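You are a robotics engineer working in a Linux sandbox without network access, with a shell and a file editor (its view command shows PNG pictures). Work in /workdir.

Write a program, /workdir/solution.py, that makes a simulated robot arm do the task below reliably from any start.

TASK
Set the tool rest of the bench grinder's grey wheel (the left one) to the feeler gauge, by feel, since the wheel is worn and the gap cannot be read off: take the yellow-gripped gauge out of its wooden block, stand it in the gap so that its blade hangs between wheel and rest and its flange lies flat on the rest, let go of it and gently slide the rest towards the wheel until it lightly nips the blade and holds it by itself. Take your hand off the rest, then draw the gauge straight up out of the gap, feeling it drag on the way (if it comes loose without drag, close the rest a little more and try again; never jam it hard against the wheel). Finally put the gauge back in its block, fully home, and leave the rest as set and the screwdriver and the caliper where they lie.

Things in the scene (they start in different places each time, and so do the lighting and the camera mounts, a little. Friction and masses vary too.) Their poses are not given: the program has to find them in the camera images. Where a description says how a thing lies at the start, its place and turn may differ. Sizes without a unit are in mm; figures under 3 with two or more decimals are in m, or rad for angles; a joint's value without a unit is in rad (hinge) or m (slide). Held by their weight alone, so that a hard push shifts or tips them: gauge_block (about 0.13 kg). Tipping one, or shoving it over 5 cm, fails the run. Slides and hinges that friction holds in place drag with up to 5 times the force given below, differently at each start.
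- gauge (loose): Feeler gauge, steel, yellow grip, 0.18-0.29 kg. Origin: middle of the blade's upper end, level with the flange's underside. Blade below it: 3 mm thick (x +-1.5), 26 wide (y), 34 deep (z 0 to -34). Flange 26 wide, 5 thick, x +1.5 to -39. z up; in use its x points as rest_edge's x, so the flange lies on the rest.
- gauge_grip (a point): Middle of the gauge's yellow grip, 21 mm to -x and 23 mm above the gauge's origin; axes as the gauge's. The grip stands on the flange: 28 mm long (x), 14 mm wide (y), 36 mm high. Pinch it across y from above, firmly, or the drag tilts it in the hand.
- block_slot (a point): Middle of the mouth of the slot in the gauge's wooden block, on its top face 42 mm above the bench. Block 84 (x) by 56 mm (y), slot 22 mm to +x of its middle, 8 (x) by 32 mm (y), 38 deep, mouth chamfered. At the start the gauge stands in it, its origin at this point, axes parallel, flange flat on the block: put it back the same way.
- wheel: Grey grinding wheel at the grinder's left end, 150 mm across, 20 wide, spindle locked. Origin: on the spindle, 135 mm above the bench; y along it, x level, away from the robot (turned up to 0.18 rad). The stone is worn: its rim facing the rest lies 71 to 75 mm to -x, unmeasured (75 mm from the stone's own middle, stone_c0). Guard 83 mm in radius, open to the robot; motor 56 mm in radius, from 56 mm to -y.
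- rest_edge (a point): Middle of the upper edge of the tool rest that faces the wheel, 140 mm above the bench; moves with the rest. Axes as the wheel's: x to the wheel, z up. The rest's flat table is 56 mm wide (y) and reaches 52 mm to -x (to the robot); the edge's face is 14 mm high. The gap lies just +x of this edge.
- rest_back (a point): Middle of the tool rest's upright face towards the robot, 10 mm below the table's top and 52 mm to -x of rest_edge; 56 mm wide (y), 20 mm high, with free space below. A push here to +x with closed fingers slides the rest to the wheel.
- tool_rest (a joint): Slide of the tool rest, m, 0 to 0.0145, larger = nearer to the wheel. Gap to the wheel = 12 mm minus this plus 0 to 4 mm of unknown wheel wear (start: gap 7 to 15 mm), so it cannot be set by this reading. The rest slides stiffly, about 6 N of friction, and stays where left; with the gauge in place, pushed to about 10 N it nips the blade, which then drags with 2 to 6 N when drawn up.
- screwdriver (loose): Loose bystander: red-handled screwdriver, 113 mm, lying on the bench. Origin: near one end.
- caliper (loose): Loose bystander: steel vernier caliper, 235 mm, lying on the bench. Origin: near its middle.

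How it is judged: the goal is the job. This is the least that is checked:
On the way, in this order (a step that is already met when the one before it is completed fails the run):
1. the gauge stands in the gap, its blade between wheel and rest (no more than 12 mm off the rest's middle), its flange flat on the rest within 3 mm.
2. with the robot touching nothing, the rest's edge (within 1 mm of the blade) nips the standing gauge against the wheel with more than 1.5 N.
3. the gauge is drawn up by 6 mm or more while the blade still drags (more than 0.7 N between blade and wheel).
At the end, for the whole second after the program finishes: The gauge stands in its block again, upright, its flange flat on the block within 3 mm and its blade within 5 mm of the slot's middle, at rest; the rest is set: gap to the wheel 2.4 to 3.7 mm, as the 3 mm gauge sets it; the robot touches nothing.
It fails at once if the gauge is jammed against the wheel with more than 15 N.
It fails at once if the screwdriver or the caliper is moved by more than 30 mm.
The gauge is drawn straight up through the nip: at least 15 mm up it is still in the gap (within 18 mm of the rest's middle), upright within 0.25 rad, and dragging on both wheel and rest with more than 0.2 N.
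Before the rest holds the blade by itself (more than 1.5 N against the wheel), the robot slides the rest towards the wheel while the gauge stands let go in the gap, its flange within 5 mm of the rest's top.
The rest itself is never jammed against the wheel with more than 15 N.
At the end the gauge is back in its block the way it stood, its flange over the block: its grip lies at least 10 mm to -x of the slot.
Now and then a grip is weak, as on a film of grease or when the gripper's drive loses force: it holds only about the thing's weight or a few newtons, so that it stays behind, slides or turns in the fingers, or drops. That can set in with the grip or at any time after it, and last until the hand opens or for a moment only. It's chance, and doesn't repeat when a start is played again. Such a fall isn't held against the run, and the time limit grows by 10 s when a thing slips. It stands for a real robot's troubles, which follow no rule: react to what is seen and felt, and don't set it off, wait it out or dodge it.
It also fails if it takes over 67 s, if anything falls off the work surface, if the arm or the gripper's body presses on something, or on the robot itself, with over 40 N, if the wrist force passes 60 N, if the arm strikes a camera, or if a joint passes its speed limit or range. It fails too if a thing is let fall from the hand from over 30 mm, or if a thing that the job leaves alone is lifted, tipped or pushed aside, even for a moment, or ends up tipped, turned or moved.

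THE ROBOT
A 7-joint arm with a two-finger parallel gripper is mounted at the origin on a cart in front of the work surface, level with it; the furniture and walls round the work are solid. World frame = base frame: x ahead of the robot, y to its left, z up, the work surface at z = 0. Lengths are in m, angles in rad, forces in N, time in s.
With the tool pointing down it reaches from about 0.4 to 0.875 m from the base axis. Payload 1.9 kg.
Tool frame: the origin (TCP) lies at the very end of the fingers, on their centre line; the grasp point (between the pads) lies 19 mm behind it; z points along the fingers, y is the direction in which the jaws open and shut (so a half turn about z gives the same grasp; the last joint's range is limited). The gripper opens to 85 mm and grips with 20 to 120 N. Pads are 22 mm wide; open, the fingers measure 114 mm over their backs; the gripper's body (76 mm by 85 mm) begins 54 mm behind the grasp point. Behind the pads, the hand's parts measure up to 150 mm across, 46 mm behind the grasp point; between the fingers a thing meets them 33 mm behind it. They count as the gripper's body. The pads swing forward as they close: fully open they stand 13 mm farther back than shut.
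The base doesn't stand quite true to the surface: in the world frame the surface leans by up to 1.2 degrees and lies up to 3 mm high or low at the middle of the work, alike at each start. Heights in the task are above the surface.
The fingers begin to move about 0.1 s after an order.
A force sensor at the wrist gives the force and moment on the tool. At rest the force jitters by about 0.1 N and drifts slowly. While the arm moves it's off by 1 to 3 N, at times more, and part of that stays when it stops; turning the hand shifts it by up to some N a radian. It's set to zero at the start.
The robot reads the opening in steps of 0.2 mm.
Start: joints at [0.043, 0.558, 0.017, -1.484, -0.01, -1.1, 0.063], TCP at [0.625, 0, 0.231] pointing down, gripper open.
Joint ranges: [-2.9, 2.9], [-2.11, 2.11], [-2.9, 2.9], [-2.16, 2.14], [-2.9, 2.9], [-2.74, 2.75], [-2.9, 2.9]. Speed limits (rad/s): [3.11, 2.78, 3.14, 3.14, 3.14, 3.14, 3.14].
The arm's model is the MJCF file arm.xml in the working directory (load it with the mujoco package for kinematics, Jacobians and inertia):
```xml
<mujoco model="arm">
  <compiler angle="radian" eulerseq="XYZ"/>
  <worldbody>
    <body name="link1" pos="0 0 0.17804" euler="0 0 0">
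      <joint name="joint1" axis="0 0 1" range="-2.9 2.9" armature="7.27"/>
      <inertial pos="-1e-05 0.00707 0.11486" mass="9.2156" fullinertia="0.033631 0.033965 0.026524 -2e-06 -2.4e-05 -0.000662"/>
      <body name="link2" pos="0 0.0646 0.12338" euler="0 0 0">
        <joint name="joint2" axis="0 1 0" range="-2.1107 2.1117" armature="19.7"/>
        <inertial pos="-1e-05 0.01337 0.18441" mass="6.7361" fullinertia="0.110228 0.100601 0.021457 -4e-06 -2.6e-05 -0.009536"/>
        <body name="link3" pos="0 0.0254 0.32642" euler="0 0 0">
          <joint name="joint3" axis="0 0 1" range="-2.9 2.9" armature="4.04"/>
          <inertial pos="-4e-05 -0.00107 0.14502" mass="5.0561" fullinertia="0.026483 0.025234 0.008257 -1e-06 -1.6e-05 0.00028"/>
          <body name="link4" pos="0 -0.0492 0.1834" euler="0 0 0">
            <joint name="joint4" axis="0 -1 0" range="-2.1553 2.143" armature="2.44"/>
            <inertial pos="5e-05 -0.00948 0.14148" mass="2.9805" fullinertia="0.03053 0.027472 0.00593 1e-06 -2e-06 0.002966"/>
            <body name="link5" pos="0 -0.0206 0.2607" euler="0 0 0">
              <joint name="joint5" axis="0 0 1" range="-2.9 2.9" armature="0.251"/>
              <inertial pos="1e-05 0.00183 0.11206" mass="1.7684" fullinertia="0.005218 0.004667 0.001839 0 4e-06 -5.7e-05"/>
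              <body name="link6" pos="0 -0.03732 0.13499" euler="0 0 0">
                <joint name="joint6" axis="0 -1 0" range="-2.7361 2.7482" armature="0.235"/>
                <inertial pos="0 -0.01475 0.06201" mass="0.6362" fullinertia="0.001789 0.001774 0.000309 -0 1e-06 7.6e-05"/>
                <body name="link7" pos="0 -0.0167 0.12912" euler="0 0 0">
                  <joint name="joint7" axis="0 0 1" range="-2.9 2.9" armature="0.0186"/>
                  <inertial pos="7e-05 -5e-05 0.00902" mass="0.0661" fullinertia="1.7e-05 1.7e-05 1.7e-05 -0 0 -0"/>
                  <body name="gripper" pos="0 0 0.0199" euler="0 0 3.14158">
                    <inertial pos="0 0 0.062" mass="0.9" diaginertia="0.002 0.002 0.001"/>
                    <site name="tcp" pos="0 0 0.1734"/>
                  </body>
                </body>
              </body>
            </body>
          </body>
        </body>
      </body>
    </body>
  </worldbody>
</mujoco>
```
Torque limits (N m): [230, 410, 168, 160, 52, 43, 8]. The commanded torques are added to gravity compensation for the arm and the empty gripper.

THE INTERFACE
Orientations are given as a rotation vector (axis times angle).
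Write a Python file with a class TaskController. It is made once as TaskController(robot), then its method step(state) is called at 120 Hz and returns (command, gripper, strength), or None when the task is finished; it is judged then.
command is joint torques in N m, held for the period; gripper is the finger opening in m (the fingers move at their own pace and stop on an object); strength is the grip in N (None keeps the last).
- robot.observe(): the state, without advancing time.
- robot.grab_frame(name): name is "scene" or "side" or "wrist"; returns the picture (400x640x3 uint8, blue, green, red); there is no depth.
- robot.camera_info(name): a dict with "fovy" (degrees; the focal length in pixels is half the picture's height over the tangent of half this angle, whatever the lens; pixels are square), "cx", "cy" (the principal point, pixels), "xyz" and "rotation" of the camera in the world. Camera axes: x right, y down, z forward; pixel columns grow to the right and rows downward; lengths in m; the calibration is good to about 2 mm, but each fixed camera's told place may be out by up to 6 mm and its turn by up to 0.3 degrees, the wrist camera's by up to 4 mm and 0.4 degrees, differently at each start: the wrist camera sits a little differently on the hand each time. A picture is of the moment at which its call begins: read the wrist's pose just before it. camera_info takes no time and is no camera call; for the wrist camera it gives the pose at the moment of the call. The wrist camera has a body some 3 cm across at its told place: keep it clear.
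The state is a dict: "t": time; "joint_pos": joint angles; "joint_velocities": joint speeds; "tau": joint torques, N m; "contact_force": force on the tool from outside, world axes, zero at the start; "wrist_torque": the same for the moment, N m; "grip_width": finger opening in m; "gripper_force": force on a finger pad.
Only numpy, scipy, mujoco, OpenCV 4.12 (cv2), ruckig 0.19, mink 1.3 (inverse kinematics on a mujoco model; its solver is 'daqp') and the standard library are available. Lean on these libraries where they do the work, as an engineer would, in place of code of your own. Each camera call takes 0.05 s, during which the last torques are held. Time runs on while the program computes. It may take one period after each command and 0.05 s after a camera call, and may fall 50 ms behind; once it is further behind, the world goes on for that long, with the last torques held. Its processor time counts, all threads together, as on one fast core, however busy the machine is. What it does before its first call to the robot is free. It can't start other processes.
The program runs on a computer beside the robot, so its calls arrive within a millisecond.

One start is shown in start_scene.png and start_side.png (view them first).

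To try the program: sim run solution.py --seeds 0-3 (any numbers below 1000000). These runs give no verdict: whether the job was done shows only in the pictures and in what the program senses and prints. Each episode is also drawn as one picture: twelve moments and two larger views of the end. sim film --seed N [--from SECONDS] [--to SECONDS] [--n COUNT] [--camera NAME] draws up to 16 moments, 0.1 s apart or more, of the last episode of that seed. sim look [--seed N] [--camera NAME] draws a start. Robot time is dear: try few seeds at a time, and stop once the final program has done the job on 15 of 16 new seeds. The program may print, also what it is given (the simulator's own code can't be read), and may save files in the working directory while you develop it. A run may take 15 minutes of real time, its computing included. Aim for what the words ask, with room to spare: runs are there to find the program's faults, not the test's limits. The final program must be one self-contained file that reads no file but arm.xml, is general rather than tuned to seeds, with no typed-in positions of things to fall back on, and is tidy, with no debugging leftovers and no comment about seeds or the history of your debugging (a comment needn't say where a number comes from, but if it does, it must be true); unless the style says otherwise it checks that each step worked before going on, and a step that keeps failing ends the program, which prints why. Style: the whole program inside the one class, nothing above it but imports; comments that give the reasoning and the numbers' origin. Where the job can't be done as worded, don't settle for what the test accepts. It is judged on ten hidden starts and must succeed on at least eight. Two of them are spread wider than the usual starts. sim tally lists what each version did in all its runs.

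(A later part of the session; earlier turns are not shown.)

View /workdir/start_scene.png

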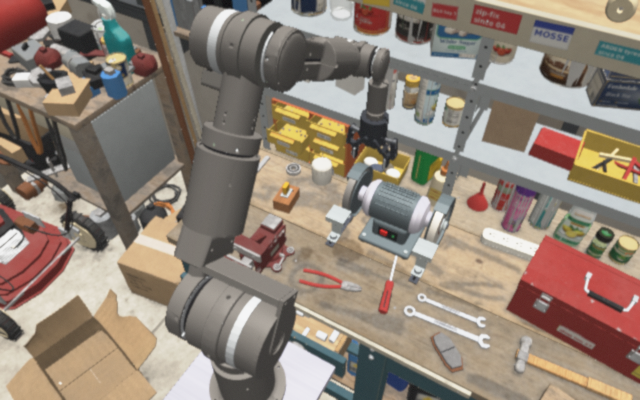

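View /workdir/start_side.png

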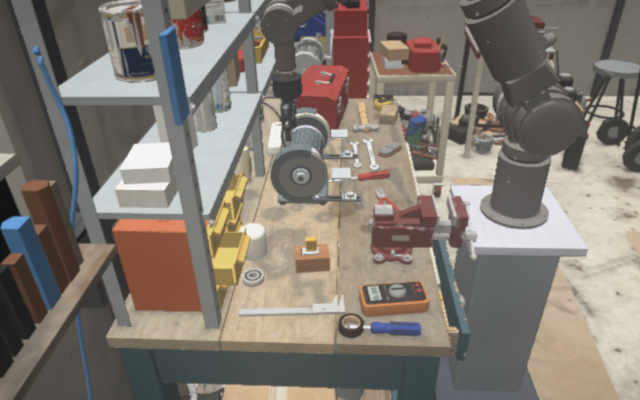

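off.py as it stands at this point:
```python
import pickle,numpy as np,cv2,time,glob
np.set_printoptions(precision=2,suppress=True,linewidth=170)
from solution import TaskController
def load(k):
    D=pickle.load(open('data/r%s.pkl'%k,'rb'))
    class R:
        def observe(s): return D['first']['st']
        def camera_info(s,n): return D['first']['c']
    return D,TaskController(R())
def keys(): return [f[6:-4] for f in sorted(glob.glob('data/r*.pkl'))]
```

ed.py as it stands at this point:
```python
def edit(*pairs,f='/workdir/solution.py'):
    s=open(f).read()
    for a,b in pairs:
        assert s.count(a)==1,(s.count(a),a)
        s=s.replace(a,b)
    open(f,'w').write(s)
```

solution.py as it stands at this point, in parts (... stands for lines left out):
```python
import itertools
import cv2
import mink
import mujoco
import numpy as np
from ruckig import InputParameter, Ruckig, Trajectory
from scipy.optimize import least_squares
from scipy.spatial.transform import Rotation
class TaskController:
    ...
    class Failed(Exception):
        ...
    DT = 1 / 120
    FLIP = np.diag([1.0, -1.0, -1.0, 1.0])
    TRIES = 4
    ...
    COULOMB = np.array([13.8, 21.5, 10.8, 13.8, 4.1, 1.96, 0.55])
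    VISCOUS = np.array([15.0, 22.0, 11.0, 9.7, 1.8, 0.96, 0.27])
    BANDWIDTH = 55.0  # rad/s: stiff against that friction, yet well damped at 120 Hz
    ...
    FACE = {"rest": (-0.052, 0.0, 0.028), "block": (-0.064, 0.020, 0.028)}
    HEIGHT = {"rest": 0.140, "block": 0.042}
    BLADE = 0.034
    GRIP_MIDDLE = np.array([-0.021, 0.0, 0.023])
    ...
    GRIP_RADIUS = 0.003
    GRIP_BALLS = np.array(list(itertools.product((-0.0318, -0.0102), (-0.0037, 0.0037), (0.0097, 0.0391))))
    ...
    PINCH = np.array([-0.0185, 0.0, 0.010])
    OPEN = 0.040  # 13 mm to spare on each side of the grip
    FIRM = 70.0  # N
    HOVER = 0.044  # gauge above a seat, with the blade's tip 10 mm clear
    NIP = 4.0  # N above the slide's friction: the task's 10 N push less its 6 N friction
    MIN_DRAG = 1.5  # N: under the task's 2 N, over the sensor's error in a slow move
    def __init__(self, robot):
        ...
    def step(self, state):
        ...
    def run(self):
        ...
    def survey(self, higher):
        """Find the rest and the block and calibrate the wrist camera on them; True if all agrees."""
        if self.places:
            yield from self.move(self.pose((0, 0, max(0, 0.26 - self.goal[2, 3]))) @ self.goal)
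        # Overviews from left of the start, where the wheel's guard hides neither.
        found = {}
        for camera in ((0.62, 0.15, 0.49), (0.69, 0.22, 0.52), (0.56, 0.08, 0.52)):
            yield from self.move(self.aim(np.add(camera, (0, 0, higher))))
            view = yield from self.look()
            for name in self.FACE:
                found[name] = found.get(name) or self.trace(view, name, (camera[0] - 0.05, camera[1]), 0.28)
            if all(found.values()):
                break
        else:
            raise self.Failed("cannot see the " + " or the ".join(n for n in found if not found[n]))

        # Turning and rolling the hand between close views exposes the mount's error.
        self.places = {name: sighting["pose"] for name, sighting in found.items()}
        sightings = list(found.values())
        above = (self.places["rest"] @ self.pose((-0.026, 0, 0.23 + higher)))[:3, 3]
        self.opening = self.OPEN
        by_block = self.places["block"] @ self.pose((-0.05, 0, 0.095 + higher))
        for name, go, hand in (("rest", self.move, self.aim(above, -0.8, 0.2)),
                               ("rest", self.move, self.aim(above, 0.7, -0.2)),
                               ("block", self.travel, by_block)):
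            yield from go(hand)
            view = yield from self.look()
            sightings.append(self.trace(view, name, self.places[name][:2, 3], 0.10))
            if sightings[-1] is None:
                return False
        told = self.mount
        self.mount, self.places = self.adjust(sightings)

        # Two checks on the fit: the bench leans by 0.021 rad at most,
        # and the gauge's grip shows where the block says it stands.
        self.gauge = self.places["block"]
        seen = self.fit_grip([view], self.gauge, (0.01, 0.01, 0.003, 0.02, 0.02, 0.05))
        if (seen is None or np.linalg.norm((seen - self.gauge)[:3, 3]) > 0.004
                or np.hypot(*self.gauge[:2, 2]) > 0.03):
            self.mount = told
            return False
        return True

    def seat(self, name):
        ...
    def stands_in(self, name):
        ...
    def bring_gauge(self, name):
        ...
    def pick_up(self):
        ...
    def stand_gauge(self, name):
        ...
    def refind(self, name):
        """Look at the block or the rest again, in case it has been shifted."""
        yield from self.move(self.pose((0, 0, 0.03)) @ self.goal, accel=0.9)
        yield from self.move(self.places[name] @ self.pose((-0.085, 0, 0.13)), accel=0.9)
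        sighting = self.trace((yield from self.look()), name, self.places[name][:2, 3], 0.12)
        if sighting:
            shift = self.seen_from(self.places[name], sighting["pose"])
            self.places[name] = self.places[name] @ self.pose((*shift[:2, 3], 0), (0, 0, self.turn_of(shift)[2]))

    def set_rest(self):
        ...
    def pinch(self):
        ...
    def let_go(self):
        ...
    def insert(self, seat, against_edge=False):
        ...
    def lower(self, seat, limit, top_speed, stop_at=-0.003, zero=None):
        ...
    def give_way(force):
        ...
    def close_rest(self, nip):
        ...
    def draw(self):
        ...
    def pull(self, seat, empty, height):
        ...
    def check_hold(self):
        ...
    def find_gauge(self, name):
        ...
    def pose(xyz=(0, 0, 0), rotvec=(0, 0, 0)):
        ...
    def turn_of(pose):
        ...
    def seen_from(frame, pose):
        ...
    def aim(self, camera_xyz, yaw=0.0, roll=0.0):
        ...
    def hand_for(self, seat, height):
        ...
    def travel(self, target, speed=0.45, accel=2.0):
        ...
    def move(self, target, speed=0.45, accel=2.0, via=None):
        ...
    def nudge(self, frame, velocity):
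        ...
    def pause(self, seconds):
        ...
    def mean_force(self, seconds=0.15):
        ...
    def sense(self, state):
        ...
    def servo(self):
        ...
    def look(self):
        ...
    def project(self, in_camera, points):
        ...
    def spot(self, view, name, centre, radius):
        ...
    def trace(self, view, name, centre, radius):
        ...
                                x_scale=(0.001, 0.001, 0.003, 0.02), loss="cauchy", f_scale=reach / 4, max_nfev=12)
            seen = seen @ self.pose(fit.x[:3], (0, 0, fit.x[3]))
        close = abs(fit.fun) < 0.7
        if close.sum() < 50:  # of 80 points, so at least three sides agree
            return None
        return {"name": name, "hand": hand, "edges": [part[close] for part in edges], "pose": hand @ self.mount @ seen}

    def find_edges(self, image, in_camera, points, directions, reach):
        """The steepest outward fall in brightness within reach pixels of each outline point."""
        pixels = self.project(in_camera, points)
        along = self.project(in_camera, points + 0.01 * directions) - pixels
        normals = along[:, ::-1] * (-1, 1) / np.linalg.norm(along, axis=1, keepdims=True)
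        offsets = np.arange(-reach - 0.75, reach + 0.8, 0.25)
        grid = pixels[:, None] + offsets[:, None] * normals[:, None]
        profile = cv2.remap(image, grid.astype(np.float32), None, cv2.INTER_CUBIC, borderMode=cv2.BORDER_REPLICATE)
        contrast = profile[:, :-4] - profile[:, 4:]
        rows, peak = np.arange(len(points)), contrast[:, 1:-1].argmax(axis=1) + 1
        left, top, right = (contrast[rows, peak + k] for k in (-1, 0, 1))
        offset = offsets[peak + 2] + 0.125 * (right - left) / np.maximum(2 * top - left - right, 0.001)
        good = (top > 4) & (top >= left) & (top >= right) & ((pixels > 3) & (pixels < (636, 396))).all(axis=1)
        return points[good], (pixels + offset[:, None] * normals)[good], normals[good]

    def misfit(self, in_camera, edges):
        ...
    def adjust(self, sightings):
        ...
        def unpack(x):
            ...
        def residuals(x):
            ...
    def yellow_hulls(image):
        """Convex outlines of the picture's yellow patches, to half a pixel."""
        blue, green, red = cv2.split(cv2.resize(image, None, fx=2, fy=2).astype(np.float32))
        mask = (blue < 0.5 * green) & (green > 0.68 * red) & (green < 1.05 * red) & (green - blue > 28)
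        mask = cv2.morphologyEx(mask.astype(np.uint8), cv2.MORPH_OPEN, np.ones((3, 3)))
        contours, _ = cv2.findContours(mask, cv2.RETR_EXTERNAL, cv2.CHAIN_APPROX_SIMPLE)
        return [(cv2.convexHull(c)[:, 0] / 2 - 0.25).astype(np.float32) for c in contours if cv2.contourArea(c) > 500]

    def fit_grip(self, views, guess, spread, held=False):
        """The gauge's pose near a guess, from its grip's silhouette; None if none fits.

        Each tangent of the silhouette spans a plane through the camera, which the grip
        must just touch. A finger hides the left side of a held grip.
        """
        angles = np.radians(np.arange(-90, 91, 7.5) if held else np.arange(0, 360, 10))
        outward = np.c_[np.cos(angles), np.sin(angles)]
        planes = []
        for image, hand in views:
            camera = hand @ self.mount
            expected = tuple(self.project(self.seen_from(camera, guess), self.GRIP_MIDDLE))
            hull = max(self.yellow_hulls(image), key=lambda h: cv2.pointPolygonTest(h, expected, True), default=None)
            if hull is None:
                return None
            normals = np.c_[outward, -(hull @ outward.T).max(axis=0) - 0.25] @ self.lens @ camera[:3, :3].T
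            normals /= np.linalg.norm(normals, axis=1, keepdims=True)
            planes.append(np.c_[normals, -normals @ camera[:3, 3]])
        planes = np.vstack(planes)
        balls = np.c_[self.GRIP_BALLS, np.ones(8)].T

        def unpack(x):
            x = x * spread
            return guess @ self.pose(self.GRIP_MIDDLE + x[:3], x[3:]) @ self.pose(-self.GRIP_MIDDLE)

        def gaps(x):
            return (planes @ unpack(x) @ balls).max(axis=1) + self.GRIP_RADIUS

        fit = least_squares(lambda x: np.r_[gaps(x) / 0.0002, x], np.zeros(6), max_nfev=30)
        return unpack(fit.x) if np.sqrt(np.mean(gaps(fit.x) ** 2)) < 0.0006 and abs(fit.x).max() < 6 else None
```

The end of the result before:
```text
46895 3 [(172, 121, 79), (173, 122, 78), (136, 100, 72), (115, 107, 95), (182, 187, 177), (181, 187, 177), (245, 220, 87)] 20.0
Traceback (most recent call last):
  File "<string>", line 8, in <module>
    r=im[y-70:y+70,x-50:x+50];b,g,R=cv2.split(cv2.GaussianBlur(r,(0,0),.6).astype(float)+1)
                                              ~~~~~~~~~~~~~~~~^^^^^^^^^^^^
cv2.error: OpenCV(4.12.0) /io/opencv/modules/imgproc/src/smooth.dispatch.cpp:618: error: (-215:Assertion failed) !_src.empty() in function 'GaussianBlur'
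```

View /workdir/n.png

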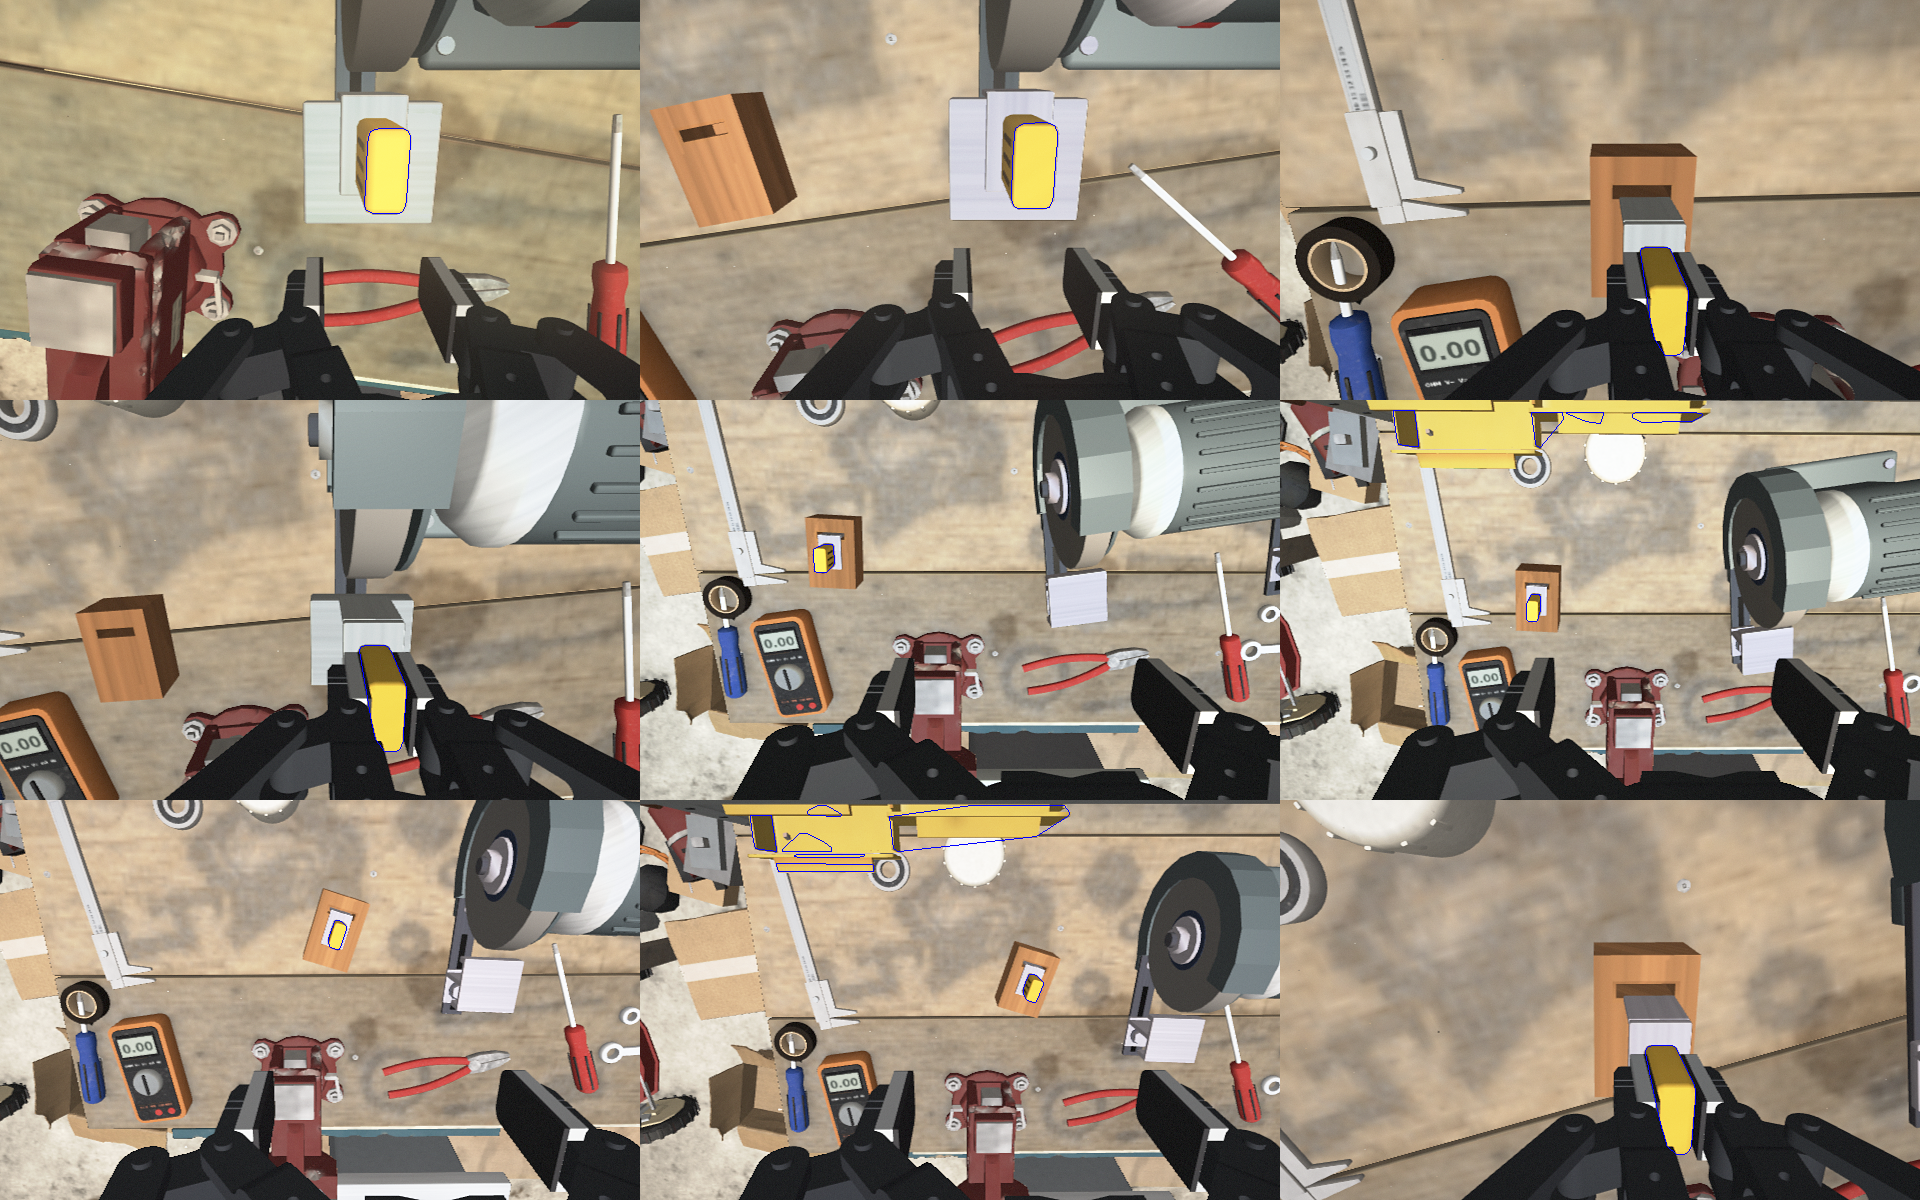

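```bash
cd /workdir; rm n.png; python -c "
from off import *
rows=[]
for k,ids in (('46895',(3,4,6)),('45891',(6,)),('45297',(4,5)),('45104',(3,4)),('45399',(5,))):
    D,c=load(k)
    for i in ids:
        im=D['views'][i][0];h=min(c.yellow_hulls(im),key=lambda h:np.linalg.norm(h.mean(0)-(380,220)));x,y=((h.min(0)+h.max(0))/2).astype(int)
        r=im[y-70:y+70,x-50:x+50];b,g,R=cv2.split(cv2.GaussianBlur(r,(0,0),.6).astype(float)+1)
        cm=lambda a,lo,hi:cv2.applyColorMap(np.clip((a-lo)/(hi-lo)*255,0,255).astype(np.uint8),cv2.COLORMAP_JET)
        rows.append(np.vstack([r,cm(b/g,.2,1),cm((g-b)/np.maximum(R-b,10),.2,1.0),cm(g-b,0,120)]))
        print(k,i,[tuple(map(int,r[j,42,::-1])) for j in (3,12,20,24,28,36,70)],np.percentile(im.min(2),1))
cv2.imwrite('n.png',cv2.resize(np.hstack(rows),None,fx=1.7,fy=1.7,interpolation=0))
D,c=load('45297')
for l in D['log']:
    if 7.5<l['t']<12.7 and round(l['t']*120)%24==0: print(l['t'],round(l['gripper_force'],1),l['grip_width'],l['contact_force'],c.seen_from(D['places']['rest'],l['hand'])[:3,3]*1e3)
print([(l['t'],round(l['gripper_force'],1),round(l['contact_force'][2],1)) for l in D['log'] if 7.5<l['t']<12 and (l['gripper_force']<60 or abs(l['contact_force'][2]+2.6)>2)])
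"
```

View /workdir/n.png

```text
46895 3 [(175, 123, 81), (176, 124, 81), (134, 98, 74), (114, 106, 94), (182, 188, 177), (180, 185, 175), (235, 188, 77)] 20.0
46895 4 [(179, 187, 173), (179, 187, 175), (151, 114, 49), (150, 114, 48), (149, 115, 46), (154, 118, 50), (243, 213, 80)] 21.0
46895 6 [(218, 224, 220), (219, 224, 220), (176, 139, 75), (177, 140, 75), (207, 161, 81), (254, 241, 112), (254, 245, 112)] 26.0
45891 6 [(204, 202, 219), (206, 206, 220), (127, 101, 49), (139, 111, 57), (149, 121, 62), (250, 229, 98), (251, 231, 101)] 25.0
45297 4 [(209, 214, 214), (209, 214, 215), (111, 88, 32), (112, 90, 32), (110, 88, 34), (109, 87, 30), (244, 219, 82)] 16.0
45297 5 [(211, 218, 218), (214, 219, 219), (113, 89, 32), (112, 89, 32), (114, 90, 35), (114, 92, 33), (247, 223, 85)] 18.0
45104 3 [(199, 141, 90), (201, 143, 92), (102, 88, 80), (76, 73, 70), (235, 234, 238), (235, 234, 237), (244, 204, 80)] 18.0
45104 4 [(226, 223, 221), (224, 221, 219), (107, 84, 31), (110, 85, 35), (110, 85, 35), (111, 85, 35), (249, 218, 85)] 19.0
45399 5 [(222, 218, 227), (223, 219, 230), (138, 111, 43), (141, 109, 41), (138, 108, 39), (146, 115, 45), (248, 222, 86)] 21.0
7.6 29.6 0.013505 [ 0.17  0.49 -1.69] [-88.77 193.2  -48.28]
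7.8 29.6 0.013505 [-0.06  0.17 -2.29] [-88.78 193.18 -43.15]
8.0 29.6 0.013505 [-0.22  0.08 -2.38] [-88.76 193.18 -43.14]
8.2 29.5 0.013505 [ 0.06 -0.16 -2.82] [-88.4  193.11 -42.06]
8.4 28.0 0.013505 [-0.55  0.51 -3.16] [-84.16 191.99 -23.86]
8.6 71.8 0.01295 [-0.22  1.03 -1.79] [-73.58 180.45  12.42]
8.8 71.8 0.01295 [-0.28  0.5  -2.28] [-60.45 150.62  42.14]
9.0 71.8 0.01295 [ 0.57  1.48 -2.43] [-46.67 103.41  57.65]
9.2 71.8 0.01295 [ 0.83 -0.6  -2.79] [-33.44  43.39  59.14]
9.4 71.8 0.01295 [-0.26 -1.05 -2.97] [-26.15   5.15  54.82]
9.6 71.8 0.01295 [-0.11  0.21 -2.1 ] [-25.15  -0.    54.09]
9.8 71.8 0.01295 [-0.2   0.08 -2.95] [-25.26  -0.03  53.82]
10.0 72.0 0.01295 [-0.21  0.33 -2.26] [-25.43   0.12  53.55]
10.2 72.0 0.01295 [-0.07  0.08 -2.21] [-25.4    0.04  53.5 ]
10.4 72.0 0.01295 [-0.42 -0.34 -2.73] [-25.42   0.09  49.69]
10.6 72.0 0.01295 [-0.07 -0.29 -2.55] [-25.37  -0.06  46.61]
10.8 72.0 0.01295 [-0.45 -0.44 -1.79] [-25.38   0.01  43.74]
11.0 72.0 0.01295 [ 0.5   0.58 -2.56] [-25.34   0.01  36.81]
11.2 72.0 0.01295 [-0.33  0.02 -1.82] [-25.35  -0.03  28.83]
11.4 72.0 0.01295 [ 0.09  0.18 -2.44] [-25.39   0.06  20.81]
11.6 72.0 0.01295 [ 0.17 -0.84 -2.52] [-25.39  -0.06  15.85]
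11.8 72.0 0.01295 [ 0.17 -0.48 -2.28] [-25.36  -0.03  15.4 ]
12.0 72.0 0.01295 [ 0.13  0.33 -2.23] [-26.13   0.03  15.45]
12.2 72.0 0.01295 [ 0.35 -0.5  -2.61] [-26.91  -0.06  15.43]
12.4 72.0 0.01295 [ 0.43 -0.36 -2.31] [-27.24   0.    14.2 ]
12.6 0.0 0.016465 [ 0.24 -0.04 -0.  ] [-27.22   0.02  13.65]
[(7.5083, 29.6, np.float64(-2.6)), (7.5167, 29.6, np.float64(-2.5)), (7.525, 29.6, np.float64(-2.5)), (7.5333, 29.6, np.float64(-2.4)), (7.5417, 29.6, np.float64(-1.9)), (7.55, 29.6, np.float64(-2.1)), (7.5583, 29.6, np.float64(-2.1)), (7.5667, 29.6, np.float64(-1.6)), (7.575, 29.6, np.float64(-2.0)), (7.5833, 29.6, np.float64(-1.8)), (7.5917, 29.6, np.float64(-1.8)), (7.6, 29.6, np.float64(-1.7)), (7.6083, 29.6, np.float64(-1.8)), (7.6167, 29.6, np.float64(-1.8)), (7.625, 29.6, np.float64(-1.9)), (7.6333, 29.6, np.float64(-1.8)), (7.6417, 29.6, np.float64(-1.7)), (7.65, 29.6, np.float64(-1.9)), (7.6583, 29.6, np.float64(-1.9)), (7.6667, 29.6, np.float64(-2.0)), (7.675, 29.6, np.float64(-2.1)), (7.6833, 29.6, np.float64(-2.1)), (7.6917, 29.6, np.float64(-2.0)), (7.7, 29.6, np.float64(-1.5)), (7.7083, 29.6, np.float64(-1.5)), (7.7167, 29.6, np.float64(-2.0)), (7.725, 29.6, np.float64(-2.3)), (7.7333, 29.6, np.float64(-2.2)), (7.7417, 29.6, np.float64(-2.5)), (7.75, 29.6, np.float64(-2.4)), (7.7583, 29.6, np.float64(-2.1)), (7.7667, 29.6, np.float64(-2.1)), (7.775, 29.6, np.float64(-1.9)), (7.7833, 29.6, np.float64(-2.4)), (7.7917, 29.6, np.float64(-2.3)), (7.8, 29.6, np.float64(-2.3)), (7.8083, 29.6, np.float64(-2.8)), (7.8167, 29.6, np.float64(-2.5)), (7.825, 29.6, np.float64(-2.5)), (7.8333, 29.6, np.float64(-2.2)), (7.8417, 29.6, np.float64(-2.4)), (7.85, 29.6, np.float64(-2.4)), (7.8583, 29.6, np.float64(-2.2)), (7.8667, 29.6, np.float64(-2.5)), (7.875, 29.6, np.float64(-2.3)), (7.8833, 29.6, np.float64(-2.3)), (7.8917, 29.6, np.float64(-2.2)), (7.9, 29.6, np.float64(-2.5)), (7.9083, 29.6, np.float64(-2.5)), (7.9667, 29.6, np.float64(-2.1)), (7.975, 29.6, np.float64(-2.2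)), (7.9833, 29.6, np.float64(-2.6)), (7.9917, 29.6, np.float64(-2.2)), (8.0, 29.6, np.float64(-2.4)), (8.0083, 29.6, np.float64(-2.2)), (8.0167, 29.6, np.float64(-2.2)), (8.025, 29.6, np.float64(-2.2)), (8.0333, 29.6, np.float64(-2.4)), (8.0417, 29.6, np.float64(-2.4)), (8.05, 29.6, np.float64(-2.2)), (8.0583, 29.6, np.float64(-2.5)), (8.0667, 29.6, np.float64(-2.5)), (8.075, 29.6, np.float64(-2.3)), (8.0833, 29.6, np.float64(-2.1)), (8.0917, 29.6, np.float64(-2.6)), (8.1, 29.6, np.float64(-2.5)), (8.1083, 29.6, np.float64(-2.5)), (8.1167, 29.6, np.float64(-2.5)), (8.125, 29.6, np.float64(-2.2)), (8.1333, 29.6, np.float64(-2.2)), (8.1417, 29.6, np.float64(-2.5)), (8.15, 29.6, np.float64(-3.5)), (8.1583, 29.6, np.float64(-3.6)), (8.1667, 29.5, np.float64(-3.5)), (8.175, 29.5, np.float64(-3.1)), (8.1833, 29.5, np.float64(-2.9)), (8.1917, 29.5, np.float64(-2.5)), (8.2, 29.5, np.float64(-2.8)), (8.2083, 29.5, np.float64(-3.0)), (8.2167, 29.5, np.float64(-3.4)), (8.225, 29.5, np.float64(-3.7)), (8.2333, 29.5, np.float64(-3.9)), (8.2417, 29.4, np.float64(-3.8)), (8.25, 29.4, np.float64(-3.5)), (8.2583, 29.3, np.float64(-3.0)), (8.2667, 29.3, np.float64(-2.9)), (8.275, 29.2, np.float64(-3.3)), (8.2833, 29.2, np.float64(-3.2)), (8.2917, 29.2, np.float64(-3.8)), (8.3, 29.2, np.float64(-3.7)), (8.3083, 29.1, np.float64(-3.6)), (8.3167, 29.1, np.float64(-3.6)), (8.325, 29.0, np.float64(-3.3)), (8.3333, 28.9, np.float64(-3.2)), (8.3417, 28.9, np.float64(-3.5)), (8.35, 28.8, np.float64(-4.1)), (8.3583, 28.7, np.float64(-4.0)), (8.3667, 28.6, np.float64(-4.5)), (8.375, 28.5, np.float64(-4.3)), (8.3833, 28.3, np.float64(-3.5)), (8.3917, 28.2, np.float64(-3.6)), (8.4, 28.0, np.float64(-3.2)), (8.4083, 27.8, np.float64(-3.0)), (8.4167, 27.6, np.float64(-3.2)), (8.425, 74.4, np.float64(-4.9))]
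```

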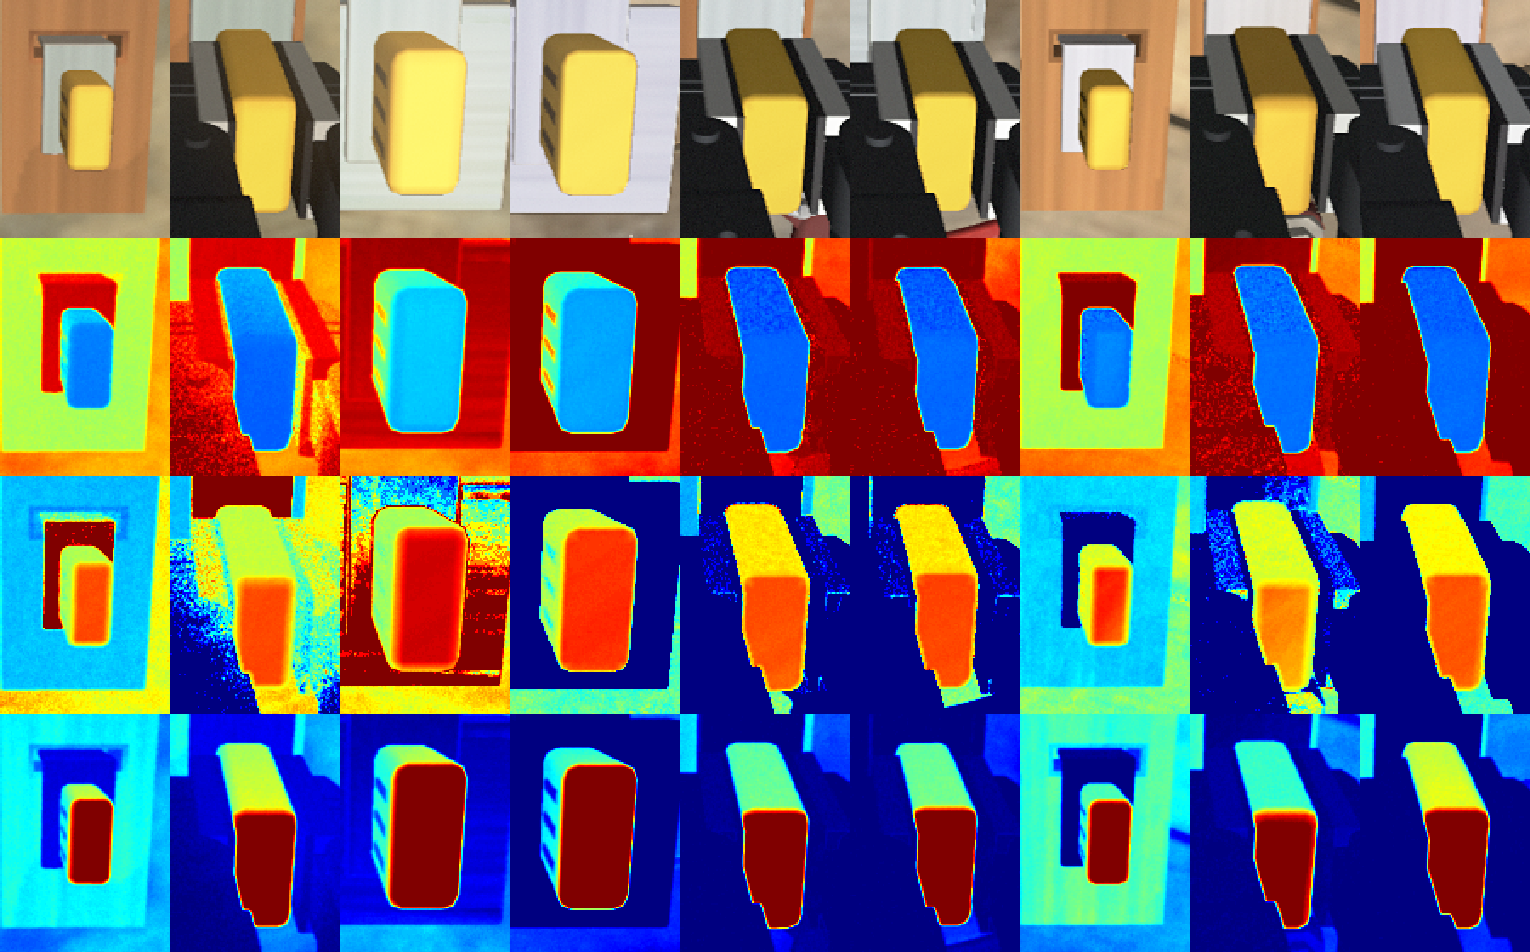

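```bash
cd /workdir; python - <<'E'
from ed import edit
s=open('solution.py').read()
def between(a,b): i=s.index(a);return s[i:s.index(b,i)]
edit((between('    def spot(','    def find_edges('),'''    def sight(self, view, name, centre, radius):
        """A sighting of the rest or the block near a point, or None; of two rests, the left."""
        sightings = [self.trace(view, name, rough) for rough in self.spot(view, name, centre, radius)]
        return max(filter(None, sightings), key=lambda sighting: sighting["pose"][1, 3], default=None)

    def spot(self, view, name, centre, radius):
        """Up to three rough poses of what may be the rest or the block.

        The picture is mapped onto the level of the top face, where a rectangle of the
        right size and colour is sought, with a border of some other colour. Colours are
        taken relative to the picture's median, the bench, which cancels the lighting.
        """
        image, hand = view
        smooth = cv2.GaussianBlur(image, (0, 0), 0.8).astype(np.float32) + 1
        bench = smooth[:260:4, ::4].reshape(-1, 3)  # the fingers fill the rows below
        blue, green, red = cv2.split(smooth / np.median(bench[bench[:, 2] > 1.1 * bench[:, 0]], axis=0))
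        if name == "rest":  # steel: bluer and brighter
            cues = (blue / red - 1.1) / 0.12, (blue - 1.1) / 0.25
            yaws = np.arange(-0.4, 0.41, 0.05)
        else:  # redder wood
            cues = (red / green - 1.08) / 0.1, (green / blue - 1.05) / 0.1, (red - 0.5) / 0.25
            yaws = np.arange(-1.44, 1.45, 0.08)
        likeness = np.clip(cues, 0, 1).prod(axis=0)

        back, front, half = self.FACE[name]
        cell = 0.002
        size, long, wide = (round(extent / cell) for extent in (2 * radius, front - back, 2 * half))
        kernel = np.full((wide + 8, long + 8), -1 / (8 * (long + wide + 8)), np.float32)
        kernel[4:-4, 4:-4] = 1 / (long * wide)
        peaks = []
        for yaw in yaws:
            plane = self.pose((*centre, self.HEIGHT[name]), (0, 0, yaw)) @ self.pose((-radius, -radius, 0))
            warp = self.lens @ self.seen_from(hand @ self.mount, plane)[:3, [0, 1, 3]] @ np.diag([cell, cell, 1])
            flat = cv2.warpPerspective(likeness, warp, (size, size), flags=cv2.INTER_LINEAR | cv2.WARP_INVERSE_MAP,
                                       borderMode=cv2.BORDER_REPLICATE)
            scores = cv2.matchTemplate(flat, kernel, cv2.TM_CCORR)
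            for _ in range(3):
                _, score, _, (col, row) = cv2.minMaxLoc(scores)
                peaks.append((score, plane @ self.pose(((col + 3.5) * cell - back, (row + 3.5) * cell + half, 0))))
                cv2.circle(scores, (col, row), wide, 0, cv2.FILLED)
        chosen = []
        for score, place in sorted(peaks, key=lambda peak: -peak[0]):
            in_reach = 0.4 < np.hypot(*place[:2, 3]) < 0.875
            if score > 0.35 and in_reach and all(np.linalg.norm((place - c)[:3, 3]) > 0.07 for c in chosen):
                chosen.append(place)
        return chosen[:3]

    def trace(self, view, name, rough):
        """Fit the rest's or the block's outline to the picture's edges; None if it doesn't fit."""
        image, hand = view
        back, front, half = self.FACE[name]
        corners = np.array([[back, -half, 0], [front, -half, 0], [front, half, 0], [back, half, 0]])
        sides = np.roll(corners, -1, axis=0) - corners
        parts = np.linspace(0.08, 0.92, 20)
        points = (corners[:, None] + parts[:, None] * sides[:, None]).reshape(-1, 3)
        directions = np.repeat(sides, len(parts), axis=0)

        blue, _, red = cv2.split(cv2.GaussianBlur(image.astype(np.float32), (0, 0), 0.8))
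        shade, faintest = blue, 10  # the rest's top outshines both its own sides and the bench in blue
        if name == "block":
            # This mix is alike on the block's lit and dark faces and lower on the bench,
            # so it shows the silhouette: the lower edge of each side that faces the camera.
            shade, faintest = 0.42 * red - blue, 4
            eye = self.seen_from(rough, hand @ self.mount)[:3, 3]
            points[np.cross(directions, eye - points)[:, 2] < 0, 2] = -self.HEIGHT[name]
        seen = self.seen_from(hand @ self.mount, rough)
        for reach in (5, 3, 1.5):
            edges = self.find_edges(shade, seen, points, directions, reach, faintest)
            if len(edges[0]) < 55:
                return None
            fit = least_squares(lambda x: self.misfit(seen @ self.pose(x[:3], (0, 0, x[3])), edges), np.zeros(4),
                                x_scale=(0.001, 0.001, 0.003, 0.02), loss="cauchy", f_scale=reach / 4, max_nfev=12)
            seen = seen @ self.pose(fit.x[:3], (0, 0, fit.x[3]))
        # Most of the 80 points must agree, and the size must put the face at its known
        # height, give or take the errors of the bench, the camera's mount and the fit.
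        close, place = abs(fit.fun) < 0.7, hand @ self.mount @ seen
        if close.sum() < 55 or abs(place[2, 3] - self.HEIGHT[name]) > 0.018:
            return None
        return {"name": name, "hand": hand, "edges": [part[close] for part in edges], "pose": place}

'''),
('directions, reach):','directions, reach, faintest):'),
('        good = (top > 4) & (top >= left) & (top >= right) & ((pixels > 3) & (pixels < (636, 396))).all(axis=1)\n',
 '        in_picture = ((pixels > 3) & (pixels < (636, 396))).all(axis=1)\n        good = (top > faintest) & (top >= left) & (top >= right) & in_picture\n'),
('or self.trace(view','or self.sight(view'),('append(self.trace(','append(self.sight('),('sighting = self.trace((','sighting = self.sight(('),
(between('        """Convex outlines','    def fit_grip('),'''        """Convex outlines of the picture's yellow things, to half a pixel.

        Glare washes out the shaded faces, so each thing is grown from its lit core,
        taking in what is nearly as poor in blue as that core.
        """
        blue, green, red = cv2.split(cv2.resize(image, None, fx=2, fy=2).astype(np.float32) + 1)
        chroma, blueness = green - blue, blue / green
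        yellowish = (chroma > 28) & (chroma > 0.55 * (red - blue))  # the block's wood gives under 0.5
        cores = (yellowish & ((chroma > 95) | (blueness < 0.45))).astype(np.uint8)
        hulls = []
        for core in cv2.findContours(cores, cv2.RETR_EXTERNAL, cv2.CHAIN_APPROX_SIMPLE)[0]:
            if cv2.contourArea(core) < 400:
                continue
            left, top, width, height = cv2.boundingRect(core)
            origin = max(0, left - 60), max(0, top - 60)
            box = np.s_[origin[1]:top + height + 60, origin[0]:left + width + 60]
            mask = yellowish[box] & (blueness[box] < np.median(blueness[box][cores[box] > 0]) + 0.19)
            mask = cv2.morphologyEx(mask.astype(np.uint8), cv2.MORPH_OPEN, np.ones((3, 3)))
            patches = cv2.findContours(mask, cv2.RETR_EXTERNAL, cv2.CHAIN_APPROX_SIMPLE, offset=origin)[0]
            if patches:
                hulls.append(np.float32(cv2.convexHull(max(patches, key=cv2.contourArea))[:, 0] / 2 - 0.25))
        return hulls

'''))
E
cat > v2.py <<'E'
from off import *
for k in keys():
    D,c=load(k);V=[v[:2] for v in D['views'] if v[2]<6.5];S=[]
    for i,v in enumerate(V):
        for n in ('rest','block'):
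            hi=v[1][2,3]>.3
            if hi or (n=='block')==(i==len(V)-1):
                cam=(v[1]@c.mount)[:2,3];a=(cam-(.05,0),.28) if hi else (D['places'][n][:2,3],.1)
                s=c.sight(v,n,*a);m=len(c.spot(v,n,*a))
                if m!=1: print('  cands',i,n,m,[bool(c.trace(v,n,r)) for r in c.spot(v,n,*a)])
                if s:S.append(s);c.places[n]=s['pose']
                else: print('  miss',i,n)
    m,p=c.adjust(S)[:2];d=c.seen_from(c.mount,m);c.mount=m
    print(k,d[:3,3]*1e3,c.turn_of(d)*1e3,'up',p['rest'][:2,2]*1e3,[len(x['edges'][0]) for x in S],p['rest'][:3,3]*1e3,p['block'][:3,3]*1e3,np.array([x['pose'][2,3]-c.HEIGHT[x['name']] for x in S])*1e3)
E
python v2.py; python -c "
from off import *
T=[]
ims=[cv2.imread(f.strip()) for f in open('l.txt')]
for k in keys():
    D,c=load(k);ims+=[D['views'][i][0] for i in (3,5,6,8,-1) if i<len(D['views'])]
for im in ims:
    H=[h for h in c.yellow_hulls(im) if h[:,1].min()>70]
    if not H: print('none');continue
    h=min(H,key=lambda h:np.linalg.norm(h.mean(0)-(380,220)));o=((h.min(0)+h.max(0))/2-(45,70)).astype(int)
    r=cv2.warpAffine(im,np.array([[1.7,0,-1.7*o[0]],[0,1.7,-1.7*o[1]]]),(153,238));cv2.polylines(r,[((h-o)*1.7).round().astype(np.int32)],True,(255,0,0));T.append(r)
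T+=[r*0]*(-len(T)%12)
cv2.imwrite('n.png',np.vstack([np.hstack(T[i:i+12]) for i in range(0,len(T),12)]))"
```

View /workdir/n.png

```text
  cands 0 rest 3 [True, False, False]
  cands 2 rest 2 [True, False]
45104 [-0.56 -0.77  2.84] [2.25 2.58 0.15] up [ -5.69 -14.66] [80, 80, 75, 74, 80] [541.34   5.73 137.87] [518.98 209.5   42.72] [-4.52  3.3  -2.69 -2.25  3.68]
  cands 0 rest 3 [True, False, False]
  cands 2 rest 2 [True, False]
45154 [-2.15 -3.03  1.99] [2.24 5.48 3.03] up [-2.05 -9.4 ] [80, 80, 76, 71, 80] [569.2  -13.69 137.79] [565.36 265.57  42.4 ] [-5.44  3.21 -3.3  -2.09  3.23]
  cands 0 rest 3 [True, False, False]
  cands 2 rest 2 [True, False]
45297 [ 1.36 -0.29  1.54] [ 4.6  -1.89  2.79] up [ -7.63 -14.17] [80, 80, 76, 78, 80] [555.86  63.04 139.05] [515.7  263.91  43.58] [-1.42  1.89 -1.25 -1.47  3.05]
  cands 0 rest 3 [True, False, False]
  cands 1 rest 3 [True, False, False]
  cands 3 rest 2 [True, False]
45399 [-1.64 -0.44  1.89] [1.84 1.86 2.44] up [-9.94 -5.3 ] [80, 80, 80, 77, 75, 72, 80] [546.95 -12.93 140.36] [580.42 125.14  43.42] [-0.94  5.44 -1.39  4.    0.07  0.81  4.36]
  cands 0 rest 3 [True, False, False]
45891 [-0.2   0.32 -0.13] [2.82 1.44 2.53] up [ -9.5  -11.78] [80, 80, 78, 74, 80] [579.28  16.19 136.93] [582.98 214.23  41.29] [-6.9  -1.08 -5.65 -5.89 -0.64]
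  cands 0 rest 3 [True, False, False]
46895 [ 2.36 -1.44  0.19] [2.54 0.99 2.62] up [-10.34 -12.98] [80, 80, 74, 76, 80] [517.58  46.93 139.55] [611.89 324.38  46.11] [-5.6   3.11 -2.95 -3.77  3.99]
  cands 0 rest 3 [True, False, False]
  cands 2 rest 2 [True, False]
47407 [-0.52 -3.55  0.12] [ 0.41 -2.09 -4.26] up [ -6.42 -13.46] [80, 78, 75, 74, 80] [519.39  52.81 138.08] [577.83 266.06  43.31] [-4.5   0.07 -4.28 -3.69  1.88]
  cands 0 rest 3 [True, False, False]
  cands 1 rest 3 [True, False, False]
48102 [ 0.02  0.15 -0.18] [ 0.53  2.31 -3.24] up [-10.12 -11.87] [80, 80, 68, 80] [532.21  36.45 138.13] [553.83 301.12  43.48] [-6.47  0.07 -4.9  -0.23]
none
none
```

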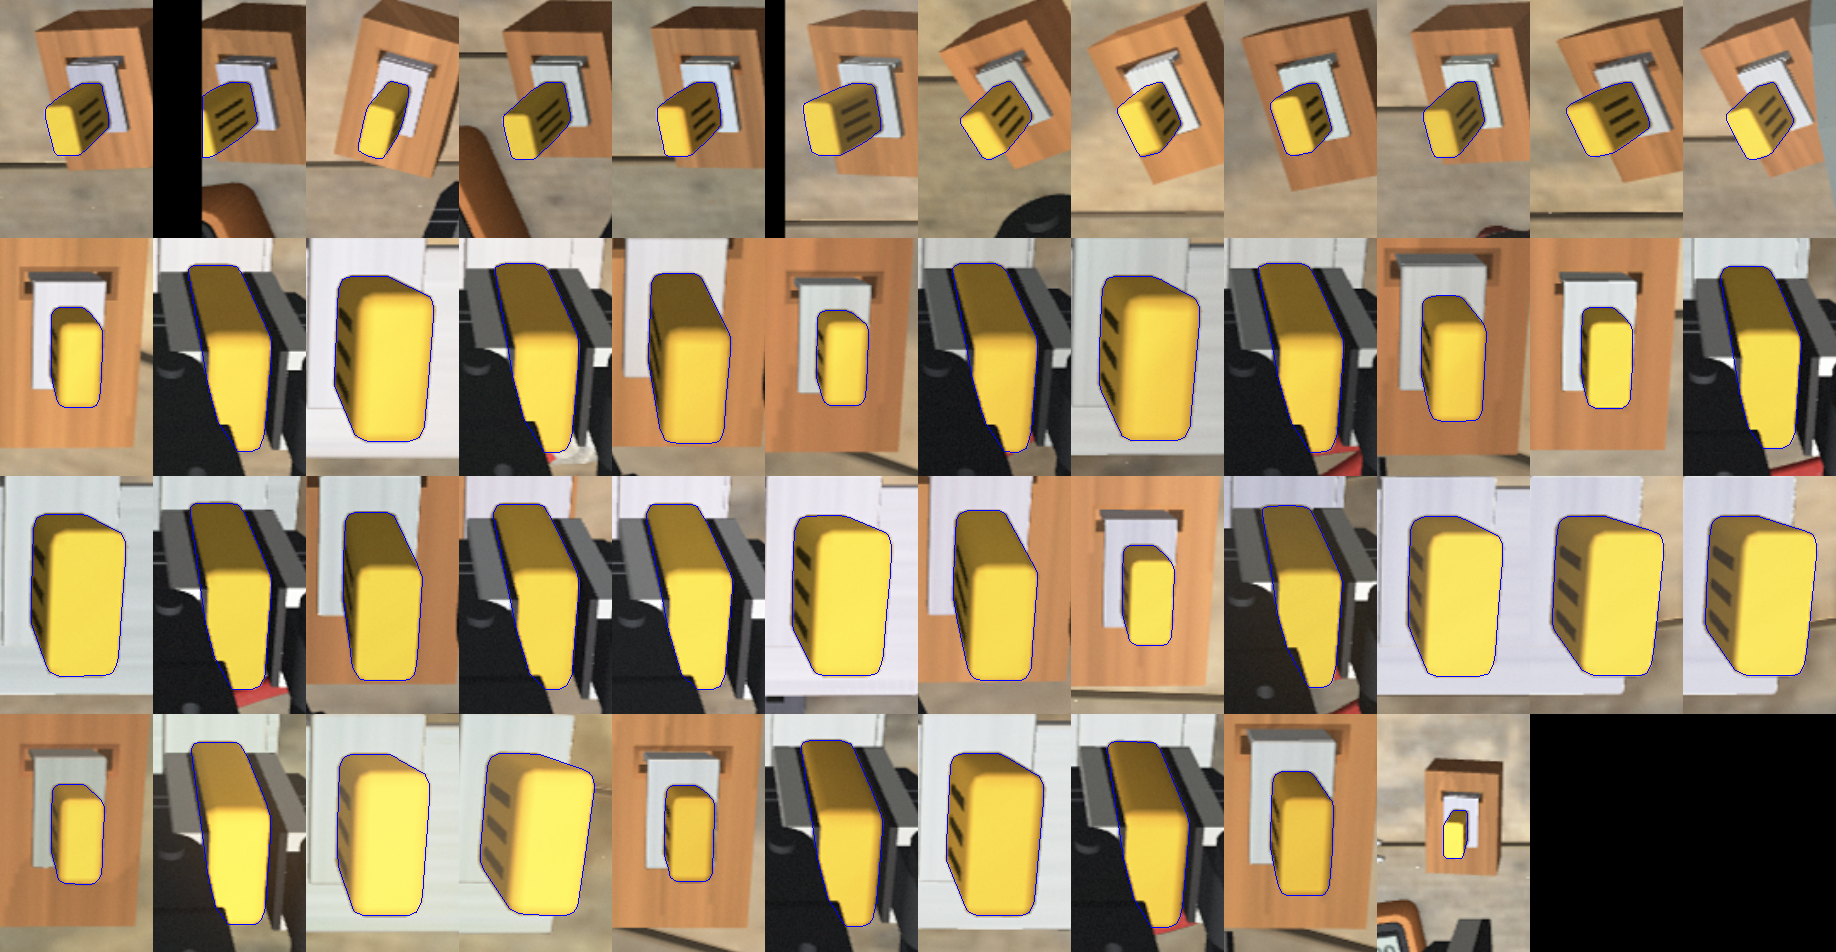

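```bash
cd /workdir; cat > g2.py <<'E'
from off import *
import itertools
from scipy.optimize import least_squares
cases=[]
for k in ('45104','45154','47407','45399','45297'):
    D,c=load(k);c.mount=D['mount'];P=c.pose;B,R=D['places']['block'],D['places']['rest'];V=D['views']
    n=len(V)
    for i,T,h in [(n-9,B,0),(n-8,None,1),(n-5,R@P((.0015,0,0)),0),(n-4,None,1),(n-2,None,1),(n-1,B,0)]:
        if k=='45297' and i==n-8: continue
        if h:T=V[i][1]@P(-c.PINCH)
        S=c.seen_from(V[i][1]@c.mount,T);e=c.project(S,c.GRIP_MIDDLE)
        cases.append((min(c.yellow_hulls(V[i][0]),key=lambda h:np.linalg.norm(h.mean(0)-e)),S,h))
def res(H,S,held,g):
    r,zb,hx,hy,zt=g[:5]*1e-3
    C=np.array(list(itertools.product((-.021-hx,-.021+hx),(-hy,hy),(zb,zt))))
    a=np.radians(np.arange(-90,91,7.5) if held else np.arange(0,360,10));d=np.c_[np.cos(a),np.sin(a)]
    n=np.c_[d,-(H@d.T).max(0)-g[5]]@c.lens;n/=np.linalg.norm(n,axis=1,keepdims=True)
    return (((C@S[:3,:3].T+S[:3,3])@n.T).max(0)+r)*1e3
g0=np.array([3,9.7,10.8,3.7,39.1,.25])
f=least_squares(lambda g:np.concatenate([res(*k,g) for k in cases]),g0);print(f.x,f.fun.std())
for g in (g0,f.x):
  for hh in (0,1):
    X=[]
    for H,S,h in cases:
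      if h!=hh: continue
      sp=np.array([.01,.0003,.01,.005,.3,.005]) if h else np.array([.01,.01,.01,.1,.2,.2])
      q=least_squares(lambda x:np.r_[res(H,S@P(x[:3]*sp[:3],x[3:]*sp[3:]),h,g)/.2,x],np.zeros(6));X.append(np.r_[q.x*sp*1e3,q.fun[:-6].std()*.2])
    print(hh,np.mean(X,0),np.std(X,0),np.max(X,0)[-1])
E
python g2.py
```

```text
[ 3.22  9.32 10.76  3.79 38.71  0.51] 0.247842349967604
0 [ 0.46  0.14  1.45 -6.28 14.82  1.39  0.08] [ 0.19  0.14  1.32  5.33 10.53  3.62  0.03] 0.11981385797396078
1 [ 0.37 -0.02  0.44 -0.5  16.24 -1.2   0.05] [0.18 0.08 0.4  0.52 5.26 1.01 0.01] 0.07213743832205337
0 [ 0.12 -0.15  0.18 -7.31  5.01  3.32  0.08] [0.16 0.16 1.07 5.18 4.77 3.21 0.02] 0.11287563782739599
1 [ 0.04 -0.01  0.25 -0.76 13.35 -1.01  0.05] [0.18 0.08 0.4  0.51 5.32 1.01 0.01] 0.06746199613071019
```

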